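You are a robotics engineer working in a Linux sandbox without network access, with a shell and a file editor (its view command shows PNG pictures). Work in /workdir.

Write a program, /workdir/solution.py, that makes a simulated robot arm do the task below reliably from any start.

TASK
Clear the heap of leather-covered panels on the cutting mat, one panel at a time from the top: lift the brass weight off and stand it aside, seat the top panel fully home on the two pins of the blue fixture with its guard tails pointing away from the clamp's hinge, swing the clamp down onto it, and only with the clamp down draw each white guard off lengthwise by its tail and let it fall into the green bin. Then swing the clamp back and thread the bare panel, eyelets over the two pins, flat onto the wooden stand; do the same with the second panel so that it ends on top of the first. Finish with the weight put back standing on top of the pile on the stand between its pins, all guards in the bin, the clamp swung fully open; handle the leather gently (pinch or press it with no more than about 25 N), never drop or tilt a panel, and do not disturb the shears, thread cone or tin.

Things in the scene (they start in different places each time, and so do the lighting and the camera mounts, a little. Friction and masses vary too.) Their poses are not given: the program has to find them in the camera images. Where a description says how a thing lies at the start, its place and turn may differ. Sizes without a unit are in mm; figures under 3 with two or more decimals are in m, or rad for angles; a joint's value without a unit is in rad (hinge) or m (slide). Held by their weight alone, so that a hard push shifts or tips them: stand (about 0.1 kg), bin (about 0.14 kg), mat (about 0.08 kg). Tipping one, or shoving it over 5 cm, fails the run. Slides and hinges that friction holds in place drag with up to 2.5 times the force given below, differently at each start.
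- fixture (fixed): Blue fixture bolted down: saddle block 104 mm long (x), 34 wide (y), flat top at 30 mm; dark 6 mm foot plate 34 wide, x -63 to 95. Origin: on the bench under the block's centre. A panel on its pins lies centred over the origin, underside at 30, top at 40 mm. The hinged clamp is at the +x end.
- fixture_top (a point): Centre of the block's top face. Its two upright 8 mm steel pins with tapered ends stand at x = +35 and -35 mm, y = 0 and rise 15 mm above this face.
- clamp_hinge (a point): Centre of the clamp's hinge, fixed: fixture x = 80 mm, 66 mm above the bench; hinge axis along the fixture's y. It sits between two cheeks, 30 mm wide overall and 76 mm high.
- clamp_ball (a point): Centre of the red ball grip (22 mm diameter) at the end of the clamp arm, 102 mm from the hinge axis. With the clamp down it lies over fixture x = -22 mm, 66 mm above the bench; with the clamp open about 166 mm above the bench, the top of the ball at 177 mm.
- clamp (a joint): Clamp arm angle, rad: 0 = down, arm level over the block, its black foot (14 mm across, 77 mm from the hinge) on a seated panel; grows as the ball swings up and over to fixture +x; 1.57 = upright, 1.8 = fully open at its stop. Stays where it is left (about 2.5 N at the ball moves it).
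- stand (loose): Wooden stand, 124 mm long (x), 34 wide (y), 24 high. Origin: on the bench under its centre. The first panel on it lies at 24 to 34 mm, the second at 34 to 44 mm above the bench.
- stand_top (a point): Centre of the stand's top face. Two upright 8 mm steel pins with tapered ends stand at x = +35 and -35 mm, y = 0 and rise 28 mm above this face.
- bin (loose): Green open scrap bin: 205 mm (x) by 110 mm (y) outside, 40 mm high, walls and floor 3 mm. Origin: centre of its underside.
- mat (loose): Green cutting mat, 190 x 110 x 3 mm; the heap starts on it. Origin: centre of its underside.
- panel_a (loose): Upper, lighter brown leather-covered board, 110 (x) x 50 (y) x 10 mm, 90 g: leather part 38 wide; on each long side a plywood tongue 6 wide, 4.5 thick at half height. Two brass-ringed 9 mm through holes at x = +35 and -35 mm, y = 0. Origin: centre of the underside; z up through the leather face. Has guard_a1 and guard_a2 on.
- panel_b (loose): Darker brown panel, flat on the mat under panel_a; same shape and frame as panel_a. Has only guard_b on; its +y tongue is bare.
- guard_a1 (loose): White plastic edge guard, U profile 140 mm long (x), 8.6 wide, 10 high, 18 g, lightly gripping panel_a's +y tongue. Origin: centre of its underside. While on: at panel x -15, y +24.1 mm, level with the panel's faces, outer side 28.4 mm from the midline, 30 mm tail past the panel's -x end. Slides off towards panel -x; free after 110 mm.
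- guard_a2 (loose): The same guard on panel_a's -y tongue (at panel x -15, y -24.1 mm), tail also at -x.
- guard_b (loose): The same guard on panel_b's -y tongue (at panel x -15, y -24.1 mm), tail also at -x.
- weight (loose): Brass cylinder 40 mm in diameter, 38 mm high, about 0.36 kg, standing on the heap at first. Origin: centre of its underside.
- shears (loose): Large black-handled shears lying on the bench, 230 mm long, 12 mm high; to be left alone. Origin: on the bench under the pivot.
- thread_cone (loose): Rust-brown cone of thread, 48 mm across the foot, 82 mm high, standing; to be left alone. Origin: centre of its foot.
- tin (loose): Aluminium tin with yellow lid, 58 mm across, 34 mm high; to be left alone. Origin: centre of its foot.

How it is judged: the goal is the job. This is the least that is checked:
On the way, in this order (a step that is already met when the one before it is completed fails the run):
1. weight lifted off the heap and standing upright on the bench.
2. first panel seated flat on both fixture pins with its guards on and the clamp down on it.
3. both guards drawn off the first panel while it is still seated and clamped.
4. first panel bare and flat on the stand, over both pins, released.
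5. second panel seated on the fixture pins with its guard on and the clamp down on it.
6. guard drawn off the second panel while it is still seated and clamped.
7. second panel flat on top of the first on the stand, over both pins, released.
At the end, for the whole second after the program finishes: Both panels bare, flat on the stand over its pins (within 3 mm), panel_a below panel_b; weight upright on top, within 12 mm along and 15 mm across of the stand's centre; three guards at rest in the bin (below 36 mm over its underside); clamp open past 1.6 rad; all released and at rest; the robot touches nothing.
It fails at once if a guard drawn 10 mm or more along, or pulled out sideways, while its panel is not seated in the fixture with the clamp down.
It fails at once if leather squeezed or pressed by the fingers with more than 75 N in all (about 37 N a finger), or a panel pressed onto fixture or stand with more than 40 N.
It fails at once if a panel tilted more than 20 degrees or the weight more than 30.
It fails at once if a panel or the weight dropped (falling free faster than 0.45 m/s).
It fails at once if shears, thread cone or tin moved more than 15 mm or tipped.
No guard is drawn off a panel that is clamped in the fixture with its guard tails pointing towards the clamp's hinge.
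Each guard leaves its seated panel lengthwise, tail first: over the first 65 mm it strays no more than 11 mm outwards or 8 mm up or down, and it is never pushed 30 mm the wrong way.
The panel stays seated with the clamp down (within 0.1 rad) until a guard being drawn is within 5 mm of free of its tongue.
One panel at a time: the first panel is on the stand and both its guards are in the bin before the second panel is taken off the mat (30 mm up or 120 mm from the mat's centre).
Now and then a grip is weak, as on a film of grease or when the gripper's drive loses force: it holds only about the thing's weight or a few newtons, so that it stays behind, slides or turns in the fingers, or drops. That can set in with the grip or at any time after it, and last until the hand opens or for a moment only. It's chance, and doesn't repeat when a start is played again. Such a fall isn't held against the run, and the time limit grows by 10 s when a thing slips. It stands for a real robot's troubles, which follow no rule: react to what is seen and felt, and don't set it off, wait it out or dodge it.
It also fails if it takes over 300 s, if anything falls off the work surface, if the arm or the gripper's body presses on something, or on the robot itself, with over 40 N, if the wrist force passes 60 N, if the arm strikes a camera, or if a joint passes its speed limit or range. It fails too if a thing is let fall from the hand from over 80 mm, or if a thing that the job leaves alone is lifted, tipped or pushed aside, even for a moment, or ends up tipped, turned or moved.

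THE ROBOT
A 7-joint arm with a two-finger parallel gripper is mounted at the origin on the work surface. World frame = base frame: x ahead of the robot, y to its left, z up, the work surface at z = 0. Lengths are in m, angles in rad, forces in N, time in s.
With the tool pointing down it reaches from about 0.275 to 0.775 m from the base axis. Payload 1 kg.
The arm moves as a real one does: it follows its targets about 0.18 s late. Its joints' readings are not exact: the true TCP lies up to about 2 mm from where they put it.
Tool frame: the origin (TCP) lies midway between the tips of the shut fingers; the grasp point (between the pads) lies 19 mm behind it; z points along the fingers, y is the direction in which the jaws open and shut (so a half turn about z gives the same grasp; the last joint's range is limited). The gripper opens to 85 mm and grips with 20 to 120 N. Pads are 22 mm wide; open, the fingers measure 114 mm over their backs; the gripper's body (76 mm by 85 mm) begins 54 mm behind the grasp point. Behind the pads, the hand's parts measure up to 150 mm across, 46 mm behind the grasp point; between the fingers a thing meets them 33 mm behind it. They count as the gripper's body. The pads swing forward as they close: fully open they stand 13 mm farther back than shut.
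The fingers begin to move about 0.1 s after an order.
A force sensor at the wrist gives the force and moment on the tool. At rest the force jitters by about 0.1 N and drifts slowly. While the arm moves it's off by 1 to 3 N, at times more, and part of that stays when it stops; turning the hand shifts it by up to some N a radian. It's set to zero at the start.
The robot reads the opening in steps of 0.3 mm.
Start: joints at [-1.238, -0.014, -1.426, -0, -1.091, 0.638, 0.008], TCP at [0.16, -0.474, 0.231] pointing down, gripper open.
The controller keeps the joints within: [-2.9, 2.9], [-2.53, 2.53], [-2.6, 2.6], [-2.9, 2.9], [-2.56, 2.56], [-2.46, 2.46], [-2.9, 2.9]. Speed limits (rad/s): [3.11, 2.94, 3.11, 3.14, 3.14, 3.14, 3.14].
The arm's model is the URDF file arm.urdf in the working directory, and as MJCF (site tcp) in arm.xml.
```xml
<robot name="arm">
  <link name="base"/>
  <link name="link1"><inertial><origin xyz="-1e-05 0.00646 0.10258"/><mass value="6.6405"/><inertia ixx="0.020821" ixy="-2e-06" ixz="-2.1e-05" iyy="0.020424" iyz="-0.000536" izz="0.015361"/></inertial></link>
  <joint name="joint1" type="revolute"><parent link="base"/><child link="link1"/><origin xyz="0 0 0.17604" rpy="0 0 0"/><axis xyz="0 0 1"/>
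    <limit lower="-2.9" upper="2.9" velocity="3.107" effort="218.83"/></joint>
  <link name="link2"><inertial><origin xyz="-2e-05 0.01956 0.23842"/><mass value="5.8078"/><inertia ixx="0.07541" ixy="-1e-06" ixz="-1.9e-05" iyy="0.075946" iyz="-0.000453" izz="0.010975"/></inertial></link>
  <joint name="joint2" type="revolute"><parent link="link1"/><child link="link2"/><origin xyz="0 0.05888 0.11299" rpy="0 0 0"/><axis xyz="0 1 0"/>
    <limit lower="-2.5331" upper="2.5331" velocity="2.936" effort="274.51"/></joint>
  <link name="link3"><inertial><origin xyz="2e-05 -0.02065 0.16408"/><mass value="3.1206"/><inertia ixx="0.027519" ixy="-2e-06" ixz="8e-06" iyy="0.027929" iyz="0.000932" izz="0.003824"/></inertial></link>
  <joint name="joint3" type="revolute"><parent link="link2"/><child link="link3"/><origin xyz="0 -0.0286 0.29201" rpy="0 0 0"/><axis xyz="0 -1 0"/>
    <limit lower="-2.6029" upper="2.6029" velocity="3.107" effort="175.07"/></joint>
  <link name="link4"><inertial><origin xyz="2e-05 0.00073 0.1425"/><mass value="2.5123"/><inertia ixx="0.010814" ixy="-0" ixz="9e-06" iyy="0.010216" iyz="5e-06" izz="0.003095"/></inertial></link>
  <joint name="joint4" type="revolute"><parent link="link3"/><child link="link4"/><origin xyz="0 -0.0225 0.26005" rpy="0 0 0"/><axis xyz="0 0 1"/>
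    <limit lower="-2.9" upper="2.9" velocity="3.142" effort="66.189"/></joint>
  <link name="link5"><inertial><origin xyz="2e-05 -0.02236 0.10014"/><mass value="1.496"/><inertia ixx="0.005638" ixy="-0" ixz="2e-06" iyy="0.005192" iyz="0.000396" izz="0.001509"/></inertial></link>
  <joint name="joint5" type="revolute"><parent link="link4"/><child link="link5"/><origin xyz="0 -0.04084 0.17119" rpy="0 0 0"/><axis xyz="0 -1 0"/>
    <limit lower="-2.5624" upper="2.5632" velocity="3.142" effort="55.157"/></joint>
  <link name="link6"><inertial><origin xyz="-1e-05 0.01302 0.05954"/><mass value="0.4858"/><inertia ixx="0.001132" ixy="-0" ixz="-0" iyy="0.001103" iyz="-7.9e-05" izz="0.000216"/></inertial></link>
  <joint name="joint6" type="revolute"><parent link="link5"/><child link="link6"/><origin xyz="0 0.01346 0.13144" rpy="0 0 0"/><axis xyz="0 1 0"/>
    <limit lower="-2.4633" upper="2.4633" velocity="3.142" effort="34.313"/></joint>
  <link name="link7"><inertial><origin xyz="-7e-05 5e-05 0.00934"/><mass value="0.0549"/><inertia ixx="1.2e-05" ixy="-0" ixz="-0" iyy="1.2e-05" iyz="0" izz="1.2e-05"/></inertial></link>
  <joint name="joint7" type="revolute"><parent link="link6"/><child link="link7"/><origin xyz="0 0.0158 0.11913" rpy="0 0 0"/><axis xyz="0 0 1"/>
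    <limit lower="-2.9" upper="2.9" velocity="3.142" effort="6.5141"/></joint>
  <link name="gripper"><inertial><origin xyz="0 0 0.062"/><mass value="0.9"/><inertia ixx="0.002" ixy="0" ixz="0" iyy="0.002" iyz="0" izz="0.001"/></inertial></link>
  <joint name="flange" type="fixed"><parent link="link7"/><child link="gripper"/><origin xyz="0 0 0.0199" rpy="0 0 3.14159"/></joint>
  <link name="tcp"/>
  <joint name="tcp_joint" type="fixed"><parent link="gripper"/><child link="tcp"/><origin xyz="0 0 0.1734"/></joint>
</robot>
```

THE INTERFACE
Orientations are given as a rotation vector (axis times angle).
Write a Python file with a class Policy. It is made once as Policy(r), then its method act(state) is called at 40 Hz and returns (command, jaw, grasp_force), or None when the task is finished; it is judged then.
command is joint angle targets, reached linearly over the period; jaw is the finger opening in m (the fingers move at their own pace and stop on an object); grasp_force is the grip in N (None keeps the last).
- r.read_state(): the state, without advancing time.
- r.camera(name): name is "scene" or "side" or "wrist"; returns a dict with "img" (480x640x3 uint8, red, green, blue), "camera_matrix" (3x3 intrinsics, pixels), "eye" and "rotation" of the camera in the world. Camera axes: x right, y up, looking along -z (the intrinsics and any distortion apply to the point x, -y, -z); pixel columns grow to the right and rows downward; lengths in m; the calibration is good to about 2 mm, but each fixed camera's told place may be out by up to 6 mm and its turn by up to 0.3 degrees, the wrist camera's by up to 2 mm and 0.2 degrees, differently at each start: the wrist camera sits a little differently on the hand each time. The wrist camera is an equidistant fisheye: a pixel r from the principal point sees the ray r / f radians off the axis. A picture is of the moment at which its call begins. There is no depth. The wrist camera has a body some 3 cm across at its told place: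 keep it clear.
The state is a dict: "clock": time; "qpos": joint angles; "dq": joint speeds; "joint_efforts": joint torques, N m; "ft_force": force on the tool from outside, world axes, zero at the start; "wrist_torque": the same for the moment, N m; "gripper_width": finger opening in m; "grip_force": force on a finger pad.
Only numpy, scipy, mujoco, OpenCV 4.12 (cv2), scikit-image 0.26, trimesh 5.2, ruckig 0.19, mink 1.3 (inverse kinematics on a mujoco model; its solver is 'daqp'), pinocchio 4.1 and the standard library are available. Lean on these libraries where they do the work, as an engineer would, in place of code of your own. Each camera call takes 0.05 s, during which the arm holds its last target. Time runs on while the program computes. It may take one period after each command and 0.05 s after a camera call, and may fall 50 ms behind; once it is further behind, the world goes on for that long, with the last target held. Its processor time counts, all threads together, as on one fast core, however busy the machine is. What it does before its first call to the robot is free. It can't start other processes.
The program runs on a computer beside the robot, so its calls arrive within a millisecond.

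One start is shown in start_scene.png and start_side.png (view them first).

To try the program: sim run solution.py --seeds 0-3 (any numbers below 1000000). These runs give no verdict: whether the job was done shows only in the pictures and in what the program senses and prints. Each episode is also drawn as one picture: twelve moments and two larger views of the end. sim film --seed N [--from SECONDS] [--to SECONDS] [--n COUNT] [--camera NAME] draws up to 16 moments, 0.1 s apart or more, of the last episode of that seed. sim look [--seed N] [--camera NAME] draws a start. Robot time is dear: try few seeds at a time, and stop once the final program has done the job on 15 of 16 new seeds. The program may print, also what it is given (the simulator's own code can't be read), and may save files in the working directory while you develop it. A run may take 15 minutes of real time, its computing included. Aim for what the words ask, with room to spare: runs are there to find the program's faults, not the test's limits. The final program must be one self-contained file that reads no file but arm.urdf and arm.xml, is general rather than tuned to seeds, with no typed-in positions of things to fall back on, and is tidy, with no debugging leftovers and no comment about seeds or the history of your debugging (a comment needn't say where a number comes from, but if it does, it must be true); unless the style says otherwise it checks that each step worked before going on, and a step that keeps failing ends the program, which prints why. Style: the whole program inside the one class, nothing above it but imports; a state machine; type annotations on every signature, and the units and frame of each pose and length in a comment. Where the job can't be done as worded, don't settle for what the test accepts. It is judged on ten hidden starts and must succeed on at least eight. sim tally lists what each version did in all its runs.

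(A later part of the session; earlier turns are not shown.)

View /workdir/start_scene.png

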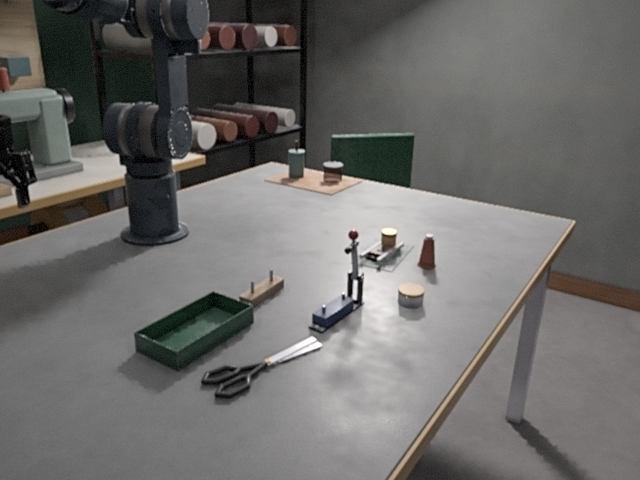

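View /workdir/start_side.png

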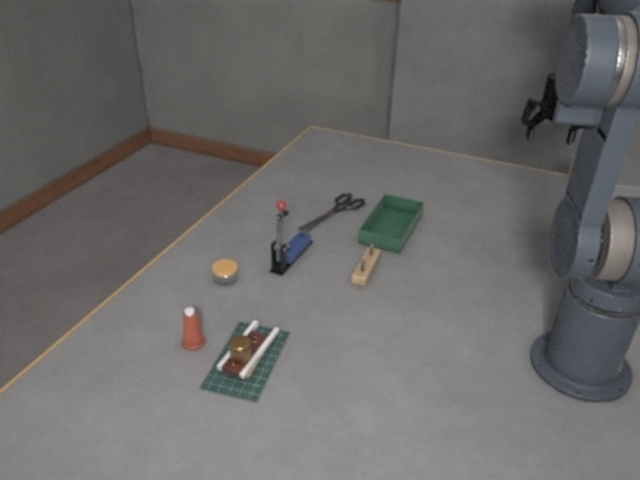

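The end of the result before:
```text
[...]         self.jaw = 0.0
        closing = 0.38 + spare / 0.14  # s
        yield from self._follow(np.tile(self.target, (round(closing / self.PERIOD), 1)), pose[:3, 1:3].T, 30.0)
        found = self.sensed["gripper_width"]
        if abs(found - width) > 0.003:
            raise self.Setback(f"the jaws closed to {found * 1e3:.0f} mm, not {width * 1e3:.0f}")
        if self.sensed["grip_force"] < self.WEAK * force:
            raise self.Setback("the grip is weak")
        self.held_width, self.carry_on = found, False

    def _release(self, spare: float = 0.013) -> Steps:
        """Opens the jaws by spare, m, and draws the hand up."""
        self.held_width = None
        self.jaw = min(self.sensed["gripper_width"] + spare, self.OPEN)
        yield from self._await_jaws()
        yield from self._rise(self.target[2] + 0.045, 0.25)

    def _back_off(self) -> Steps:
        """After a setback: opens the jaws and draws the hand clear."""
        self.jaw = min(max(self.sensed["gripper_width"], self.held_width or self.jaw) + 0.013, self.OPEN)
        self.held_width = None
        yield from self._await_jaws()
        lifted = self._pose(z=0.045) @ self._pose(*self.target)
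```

```bash
cd /workdir && wc -l solution.py && sed -n 1,400p solution.py
```

```bash
cd /workdir && sed -n 400,780p solution.py
```

```bash
cd /workdir && sed -n 780,1200p solution.py
```

```text
1297 solution.py
from __future__ import annotations

import itertools
from collections import Counter, deque
from enum import Enum, auto
from typing import Any, Callable, Generator, NamedTuple, Sequence

import cv2
import mink
import mujoco
import numpy as np
import pinocchio
import ruckig
from scipy import ndimage
from scipy.optimize import least_squares
from scipy.spatial.transform import Rotation
from skimage.feature import peak_local_max


class Policy:
    """Takes the panels off the heap, strips their guards in the fixture and piles them on the stand.

    A state machine. Each state looks first and hands over to the next only when it sees its own
    work done; otherwise it acts and is entered again, which is also how it recovers from a slip.

    Units: m, rad, N and s throughout; px where pictures are indexed.
    A pose is a 4x4 matrix, in the world frame unless said otherwise; things have the frames of the
    task description. Coords are a pose as (x, y, z, yaw, pitch, roll), Euler angles ZYX.
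    Hand frame: origin between the shut fingertips, z up the fingers, y along the jaws' travel,
    x away from the wrist camera. Holding a panel, it is parallel to the panel's frame.
    """

    Steps = Generator[np.ndarray, None, Any]  # yields joint targets, rad, one per period

    class State(Enum):
        SURVEY = auto()
        CALIBRATE = auto()
        OPEN_CLAMP = auto()
        MEASURE_FIXTURE = auto()
        WEIGHT_ASIDE = auto()
        PANEL_TO_FIXTURE = auto()
        CLOSE_CLAMP = auto()
        DRAW_GUARD = auto()
        GUARD_TO_BIN = auto()
        PANEL_TO_STAND = auto()
        WEIGHT_ON_PILE = auto()
        DONE = auto()

    class Setback(Exception):
        """A step went wrong; its state is entered again."""

    class View(NamedTuple):
        image: np.ndarray  # RGB, scaled so that the bench is BENCH_GREY
        intrinsics: np.ndarray  # 3x3, px
        camera: np.ndarray  # pose; x right, y down, z along the line of sight
        hand: np.ndarray  # pose of the hand when the picture was taken

    class Load(NamedTuple):
        """A kind of thing that is carried; lengths in m."""
        low: tuple[float, float, float]  # corners of a box around it, hand frame
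        high: tuple[float, float, float]
        half_length: float  # of the stretch of bench it needs to be put down on
        room: float  # needed on all sides of that stretch

    # Robot
    PERIOD = 0.025  # s
    LEAD = 0.07  # s by which targets are sent early, against the arm's lag
    TRAVEL, CAREFUL, FEEL, CREEP = 0.45, 0.10, 0.014, 0.005  # m/s
    TURN_RADIUS = 0.22  # m of travel that one rad of turning is timed as
    WRIST_RANGE = 2.8  # rad either way that the last joint may use
    REACH = (0.29, 0.76)  # m from the base axis
    BUMP = 18.0  # N of unexpected force that stop a move
    YIELD_RATE, YIELD_BAND = 0.0003, 1.5  # m/s per N of side load, beyond this many N
    OPEN = 0.085  # m, widest jaw opening
    PAD_THICKNESS = 0.008  # m
    GENTLE, FIRM = 20.0, 30.0  # N of grip: on panels and the ball; on the weight and guards
    WEAK = 0.85  # share of the grip ordered below which the pads' force counts as failing
    CAMERA_BACK = 0.072  # m, wrist camera along hand -x
    FINGER_ROW = 295  # px; the open fingers are below this row of the wrist picture
    # Boxes as (low corner, high corner), m, hand frame
    HAND_BOXES = (((-0.02, -0.06, 0.0), (0.02, 0.06, 0.06)),
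                  ((-0.043, -0.076, 0.05), (0.043, 0.076, 0.4)),
                  ((-0.09, -0.03, 0.12), (-0.04, 0.03, 0.4)))
    PANEL = Load((-0.085, -0.03, -0.005), (0.06, 0.03, 0.01), 0.045, 0.058)
    GUARD = Load((-0.015, -0.006, -0.005), (0.15, 0.006, 0.015), 0.06, 0.035)
    WEIGHT = Load((-0.02, -0.02, -0.015), (0.02, 0.02, 0.03), 0.0, 0.065)
    # Heights above the bench, m
    CARRY = 0.068  # underside of a load; clears the bin and the stand's pins
    HOVER = 0.10  # empty fingertips; clears everything but the clamp
    OVER_CLAMP = 0.20  # fingertips; clears the open clamp
    SURVEY_HEIGHT = 0.26  # fingertips

    # Things; lengths in m, each in its own thing's frame
    FIXTURE_HALF, FIXTURE_TOP, FIXTURE_PIN_TOP = (0.052, 0.017), 0.030, 0.045
    STAND_HALF, STAND_TOP, STAND_PIN_TOP = (0.062, 0.017), 0.024, 0.052
    BIN_HALF, BIN_TOP = (0.1025, 0.055), 0.040
    MAT_HALF, MAT_TOP = (0.095, 0.055), 0.003
    PIN_X, PIN_TIP_RADIUS, EYELET_RADIUS, EYELET_TOP = 0.035, 0.0028, 0.0067, 0.0107
    PANEL_HALF_LENGTH, PANEL_THICKNESS, STITCH_Y, TONGUE_Y = 0.055, 0.010, 0.0165, 0.025
    GUARD_LENGTH, GUARD_WIDTH, GUARD_Y, TAIL_X = 0.140, 0.0086, 0.0241, -0.085
    TAIL_GRIP = 0.057  # from a guard's middle to where its tail is gripped
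    LEAST_STROKE = 0.069  # that a guard is drawn lengthwise even with the bin in the way
    WEIGHT_RADIUS, WEIGHT_HEIGHT = 0.020, 0.038
    CONE_HEIGHT = 0.082
    HINGE, CLAMP_ARM, BALL_RADIUS = (0.080, 0.0, 0.066), 0.102, 0.011  # fixture frame
    CLAMP_DOWN, CLAMP_STOP = 0.045, 1.8  # rad: counts as down below this; fully open
    GUARDS_AT_START = ((1, -1), (-1,))  # per panel, top first: signs of the y sides with a guard

    # Vision
    BENCH_GREY = 120.0
    MAP_CELL = 0.004  # m, side of a cell of the bench map
    PITCHES = (0.0, 0.1, -0.1, 0.2, -0.2, 0.3, -0.3)  # rad, at which a panel is looked for
    BLUE, WARM, BRASS, RED, GREEN, DARK, BRIGHT = range(7)  # indices into _tints

    MAX_PITCH_IN_HAND = 0.14  # rad that are made up for by leaning the hand; more and the panel is taken anew
    MAX_ENTRIES = 7  # times one state may be entered for one panel or guard

    def __init__(self, r: Any) -> None:
        self.robot = r
        model = mujoco.MjModel.from_xml_path("arm.xml")
        self.commanded, self.measured = mink.Configuration(model), mink.Configuration(model)
        self.reach_task = mink.FrameTask("tcp", "site", position_cost=1.0, orientation_cost=0.5)
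        self.posture_task = mink.PostureTask(model, cost=[0, 1e-3, 1e-3, 1e-3, 1e-3, 1e-3, 0])
        self.joint_limits = [mink.ConfigurationLimit(model, min_distance_from_limits=0.04)]
        self.hand_in_tcp = np.diag([-1.0, 1.0, -1.0, 1.0])  # pose, TCP frame
        self.camera_shift = np.zeros(3)  # m, hand frame: true less told place of the wrist camera

        self.sensed: dict[str, Any] = {}
        self.forces: deque[np.ndarray] = deque(maxlen=6)  # N, world frame, latest readings
        self.target = np.zeros(6)  # coords of the hand, as commanded
        self.jaw, self.grip = self.OPEN, self.GENTLE  # m, N
        self.wary = False  # whether what is grasped next may have strayed, or lie against something
        self.carry_on = False  # whether a weakening grip is no reason to break off the present move
        self.held_width: float | None = None  # m; None while the hand is empty

        # Poses as last seen; the survey fills them in
        self.fixture = self.stand = self.bin = self.heap = self.cone = np.eye(4)
        self.weight = self.weight_spot = self.panel = self.guard = self.pile = np.eye(4)
        self.map_points = np.zeros((0, 0, 3))  # m, world frame, centres of the map's cells
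        self.clearance = np.zeros((0, 0))  # m from each cell to the nearest thing on the bench
        self.clamp_angle: float | None = None  # rad
        self.fixture_measured = False
        self.panels_done = 0
        self.guards_on = list(self.GUARDS_AT_START[0])  # of the panel in work
        self.guards_binned = 0
        self.white_in_bin = 0.0  # m^2 of guard showing in the bin
        self.steps = self._machine()

    def act(self, state: dict[str, Any]) -> tuple[np.ndarray, float, float] | None:
        self.sensed = state
        self.forces.append(np.array(state["ft_force"]))
        joints = next(self.steps, None)
        return None if joints is None else (joints, self.jaw, self.grip)

    # ------------------------------------------------------------------ state machine

    def _machine(self) -> Steps:
        """Runs the states until the job is done or one of them keeps failing."""
        S = self.State
        handlers = {
            S.SURVEY: self._survey, S.CALIBRATE: self._calibrate, S.OPEN_CLAMP: self._open_clamp,
            S.MEASURE_FIXTURE: self._measure_fixture, S.WEIGHT_ASIDE: self._weight_aside,
            S.PANEL_TO_FIXTURE: self._panel_to_fixture, S.CLOSE_CLAMP: self._close_clamp,
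            S.DRAW_GUARD: self._draw_guard, S.GUARD_TO_BIN: self._guard_to_bin,
            S.PANEL_TO_STAND: self._panel_to_stand, S.WEIGHT_ON_PILE: self._weight_on_pile,
        }
        self.commanded.update(np.array(self.sensed["qpos"]))
        self.posture_task.set_target_from_configuration(self.commanded)
        self.target = self._within_wrist_range(self._coords(self._hand()))
        state, entries, reason = S.SURVEY, Counter(), "its result was never seen"
        while state is not S.DONE:
            step = (state, self.panels_done, self.guards_binned)
            entries[step] += 1
            if entries[step] > self.MAX_ENTRIES:
                print(f"Giving up: {state.name} keeps failing: {reason}.")
                return
            self.wary = entries[step] > 1 or state is S.GUARD_TO_BIN
            try:
                state = yield from handlers[state]()
                reason = "its result was never seen"
            except self.Setback as setback:
                reason = str(setback)
                print(f"{self.sensed['clock']:.1f} s, {state.name}: {reason}.")
                yield from self._back_off()
        print(f"Job done after {self.sensed['clock']:.0f} s.")

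    def _survey(self) -> Steps:
        """Sweeps the wrist camera over the bench within reach and finds everything roughly."""
        middle = float(np.mean(self.REACH))  # m from the base axis
        views = []
        for bearing in (-0.55, -0.08, 0.38, 0.85):  # rad, world frame
            x, y = middle * np.cos(bearing), middle * np.sin(bearing)
            yield from self._move([self._pose(x, y, self.SURVEY_HEIGHT, np.pi / 2 + bearing / 3)])
            views.append((yield from self._look(settle=0.15)))
        self._read_map(views)
        return self.State.CALIBRATE

    def _calibrate(self) -> Steps:
        """Finds the wrist camera's true place and the fingertips' true height, using the stand.

        The camera's sideways error changes sign when the hand is turned half round.
        """
        seen = []
        for turn in (np.pi, 0.0):
            yield from self._go(self.stand @ self._pose(yaw=turn) @ self._pose(0.03, 0, 0.095))
            view = yield from self._look()
            seen.append(self._fit_stand(view, height_sigma=0.005))
        error = (seen[1][:3, 3] - seen[0][:3, 3]) / 2  # m, world frame
        error[2] = (seen[1][2, 3] + seen[0][2, 3]) / 2
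        self.camera_shift -= view.hand[:3, :3].T @ error
        self.stand = self._pose(*-error) @ seen[1]

        self.jaw = 0.0
        yield from self._move([self.stand @ self._pose(z=0.07), self.stand @ self._pose(z=0.0285)], 0.15)
        if not (yield from self._touch_down(self.STAND_TOP - 0.006)):
            raise self.Setback("the stand was not felt where it was seen")
        excess = self._hand()[2, 3] - self.STAND_TOP  # m by which the fingertips read too high
        self.hand_in_tcp = self.hand_in_tcp @ self._pose(z=-excess)
        self.target[2] -= excess
        yield from self._rise(0.07)
        self.jaw = self.OPEN
        return self.State.OPEN_CLAMP

    def _open_clamp(self) -> Steps:
        yield from self._see_clamp()
        if self.clamp_angle < self.CLAMP_STOP - 0.08:
            yield from self._swing_clamp(self.CLAMP_STOP)
            return self.State.OPEN_CLAMP
        return self.State.PANEL_TO_STAND if self.fixture_measured else self.State.MEASURE_FIXTURE

    def _measure_fixture(self) -> Steps:
        """Measures the pins from where the hand will be when it brings a panel; the bin too if it is close."""
        self.jaw = self.OPEN
        yield from self._go(self.fixture @ self._pose(-0.005, 0, 0.07))
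        self.fixture = self._fit_fixture((yield from self._look()), pins=True)
        if self._gap_to_bin(self.fixture @ self._pose(-0.09), 0.14, 0.045) < 0.02:
            yield from self._see_bin()
        self.fixture_measured = True
        return self.State.WEIGHT_ASIDE

    def _weight_aside(self) -> Steps:
        yield from self._see_weight()
        if self._distance(self.weight, self.weight_spot) < 0.02:
            self.panel = self.heap @ self._pose(z=self.MAT_TOP + self.PANEL_THICKNESS)
            return self.State.PANEL_TO_FIXTURE
        yield from self._shift_weight(self.weight_spot)
        return self.State.WEIGHT_ASIDE

    def _panel_to_fixture(self) -> Steps:
        seat = self.fixture @ self._pose(z=self.FIXTURE_TOP)
        yield from self._see_panel()
        if self._is_home(self.panel, seat):
            self.panel = self._levelled(self.panel, [self.FIXTURE_TOP])
            return self.State.CLOSE_CLAMP
        yield from self._shift_panel(seat, self.FIXTURE_PIN_TOP - self.FIXTURE_TOP)
        return self.State.PANEL_TO_FIXTURE

    def _close_clamp(self) -> Steps:
        yield from self._see_clamp()
        if self.clamp_angle < self.CLAMP_DOWN:
            return self.State.DRAW_GUARD
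        yield from self._swing_clamp(0.0)
        return self.State.CLOSE_CLAMP

    def _draw_guard(self) -> Steps:
        """Draws the next guard off by its tail, from wherever along the tongue it now is."""
        self.jaw = self.OPEN
        yield from self._go(self.panel @ self._pose(-0.05, 0, 0.07))
        view = yield from self._look(settle=0.25)
        guarded = self._guarded_sides(view, self.panel)
        if not self.guards_on:
            if guarded:
                raise self.Setback("a guard is still on the panel")
            return self.State.OPEN_CLAMP
        side = self.guards_on[0]
        tail_x = self._find_tail(view, side)  # m, panel frame
        if tail_x is None:
            if side in guarded:
                raise self.Setback("the guard's tail is not seen")
            return self.State.GUARD_TO_BIN
        self.clamp_angle = self._find_clamp_angle(view)
        if self.clamp_angle > self.CLAMP_DOWN + 0.02:
            return self.State.CLOSE_CLAMP

        yield from self._pull_guard(side, tail_x)
        return self.State.GUARD_TO_BIN

    def _guard_to_bin(self) -> Steps:
        """Sees to it that the guard drawn last is in the bin."""
        if not (yield from self._see_new_guard_in_bin()):
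            yield from self._fetch_guard()
            return self.State.GUARD_TO_BIN
        self.guards_on.pop(0)
        self.guards_binned += 1
        return self.State.DRAW_GUARD

    def _panel_to_stand(self) -> Steps:
        if self._distance(self.panel, self.stand) > 0.03:
            yield from self._see_pile()
        yield from self._see_panel()
        seat = self._nearer_end(self.pile, self._coords(self.panel)[3])
        if not self._is_home(self.panel, seat):
            yield from self._shift_panel(seat, self.STAND_PIN_TOP - seat[2, 3])
            return self.State.PANEL_TO_STAND
        self.pile = self._levelled(self.panel, [seat[2, 3]]) @ self._pose(z=self.PANEL_THICKNESS)
        self.panels_done += 1
        if self.panels_done == len(self.GUARDS_AT_START):
            return self.State.WEIGHT_ON_PILE
        self.guards_on = list(self.GUARDS_AT_START[self.panels_done])
        self.panel = self.heap @ self._pose(z=self.MAT_TOP)
        return self.State.PANEL_TO_FIXTURE

    def _weight_on_pile(self) -> Steps:
        yield from self._see_weight()
        if self._distance(self.weight, self.pile) < 0.006:
            return self.State.DONE
        yield from self._shift_weight(self.pile)
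        return self.State.WEIGHT_ON_PILE

    # ------------------------------------------------------------------ handling

    def _swing_clamp(self, goal: float) -> Steps:
        """Takes the ball and leads it along its arc to the stop at the clamp angle goal, rad."""
        def arc(start: float, end: float, speed: float) -> tuple[np.ndarray, np.ndarray]:
            """Path of the hand between two angles, rad, at speed, m/s, and the directions across it."""
            angles = start + (end - start) * self._timing(abs(end - start) * self.CLAMP_ARM, speed, gently=True)
            path = np.tile(self.target, (len(angles), 1))
            path[:, :3] += np.array([self._ball(a) - self._ball(start) for a in angles]) @ self.fixture[:3, :3].T
            return path, np.array([(self.fixture @ self._pose(pitch=a))[:3, :2].T for a in angles])

        angle, way = self.clamp_angle, np.sign(goal - self.clamp_angle)
        hold = self.fixture @ self._pose(*self._ball(angle) - (0, 0, 0.011))
        yield from self._grasp(hold, 2 * self.BALL_RADIUS, self.GENTLE, spare=0.03)
        self.clamp_angle = None
        near = goal - way * min(0.02, abs(goal - angle))  # rad
        if not (yield from self._follow(*arc(angle, near, 0.1), 35.0)):
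            raise self.Setback("the clamp is stuck")
        yield from self._wait(0.1)
        forward = way * (self.fixture @ self._pose(pitch=goal))[:3, 2]  # the way the ball goes, world frame
        yield from self._follow(*arc(near, goal + way * 0.08, 0.01), 6.0, along=-forward)
        self.clamp_angle = goal
        yield from self._release(0.03)

    def _shift_weight(self, place: np.ndarray) -> Steps:
        """Carries the weight from where it was last seen and stands it at the pose place."""
        if self.wary and self.weight[2, 3] == 0:  # it may have fallen beside something: grip it where there is room
            turned = [self.weight @ self._pose(yaw=yaw) for yaw in np.radians((0, 45, -45, 90))]
            self.weight = max(turned, key=lambda p: min(0.025, *(self._room(p @ self._pose(y=y)) for y in (-0.036, 0.036))))
        width, depth = 2 * self.WEIGHT_RADIUS, 0.014  # m; m of fingertips above the weight's underside
        yield from self._grasp(self.weight @ self._pose(z=depth), width, self.FIRM, spare=0.02)
        held = self._pose(z=self._tip_retreat(width) - depth)  # pose of the weight, hand frame
        home = self._nearer_end(place, self.target[3]) @ np.linalg.inv(held)
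        try:
            yield from self._rise(self.target[2] + 0.016, self.CAREFUL)
            self.carry_on = True
            # Stop short by as much as it can have slid in the fingers
            yield from self._go(self._pose(z=self.WEIGHT_HEIGHT - depth + 0.002) @ home, self.WEIGHT, self.CARRY + depth + 0.002)
            yield from self._touch_down(home[2, 3] - 0.004, 4.5, home[2, 3] + 0.002)
        except self.Setback:
            self.weight = yield from self._rescue(self.WEIGHT, held, [self.weight, place])
            raise
        self.weight = home @ held
        yield from self._release(0.02)

    def _shift_panel(self, seat: np.ndarray, pin_height: float) -> Steps:
        """Carries the panel to the pose seat, threading it over pins that rise pin_height, m, there."""
        edge = {s: self.GUARD_Y + self.GUARD_WIDTH / 2 - 0.0005 if s in self.guards_on else self.TONGUE_Y
                for s in (1, -1)}  # m from the panel's midline, a guard's play taken up
        width = edge[1] + edge[-1]  # m
        overhung = abs(self.panel[2, 3] - self.FIXTURE_TOP) < 0.003  # the fingers can reach below it
        # Pose of the fingertips, panel frame: at the centre of mass, clear of what the panel lies on
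        tips = self._pose(-0.002 * len(self.guards_on), (edge[1] - edge[-1]) / 2, -0.001 if overhung else 0.0012)
        yield from self._grasp(self.panel @ tips, width, self.GENTLE)
        held = gripped = self._pose(z=self._tip_retreat(width)) @ np.linalg.inv(tips)  # pose of the panel, hand frame
        supports = [self.panel]
        try:
            lifted = self._pose(z=0.018) @ self._pose(*self.target)
            yield from self._move([lifted], 0.04, soft=np.eye(3)[:2], limit=25.0)
            above = seat @ self._pose(z=pin_height + 0.01)
            self.carry_on, supports = True, []  # from here on, the nearest safe place is the seat
            yield from self._go(above @ np.linalg.inv(held), self.PANEL, self.CARRY)
            # Offsets, m, seat frame, tried in turn when the eyelets miss the pins
            for dx, dy in ((0, 0), (0, 0), (-0.0025, 0), (0.0025, 0)):
                held = self._held_panel((yield from self._look(settle=0.25)), gripped)
                if abs(self._coords(held)[4]) > self.MAX_PITCH_IN_HAND:
                    raise self.Setback("the panel has turned in the fingers")
                if (yield from self._thread(seat @ self._pose(dx, dy) @ np.linalg.inv(held), pin_height)):
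                    break
            else:
                raise self.Setback("the panel does not go over the pins")
        except self.Setback:
            self.panel = yield from self._rescue(self.PANEL, held, supports)
            raise
        self.panel = seat
        yield from self._release()

    def _rescue(self, load: Load, held: np.ndarray, supports: Sequence[np.ndarray] = ()) -> Steps:
        """After a setback, lowers the load, at the pose held in the hand frame, if it is still there.

        It goes onto one of the poses supports that it is right above, or else onto a free part of
```

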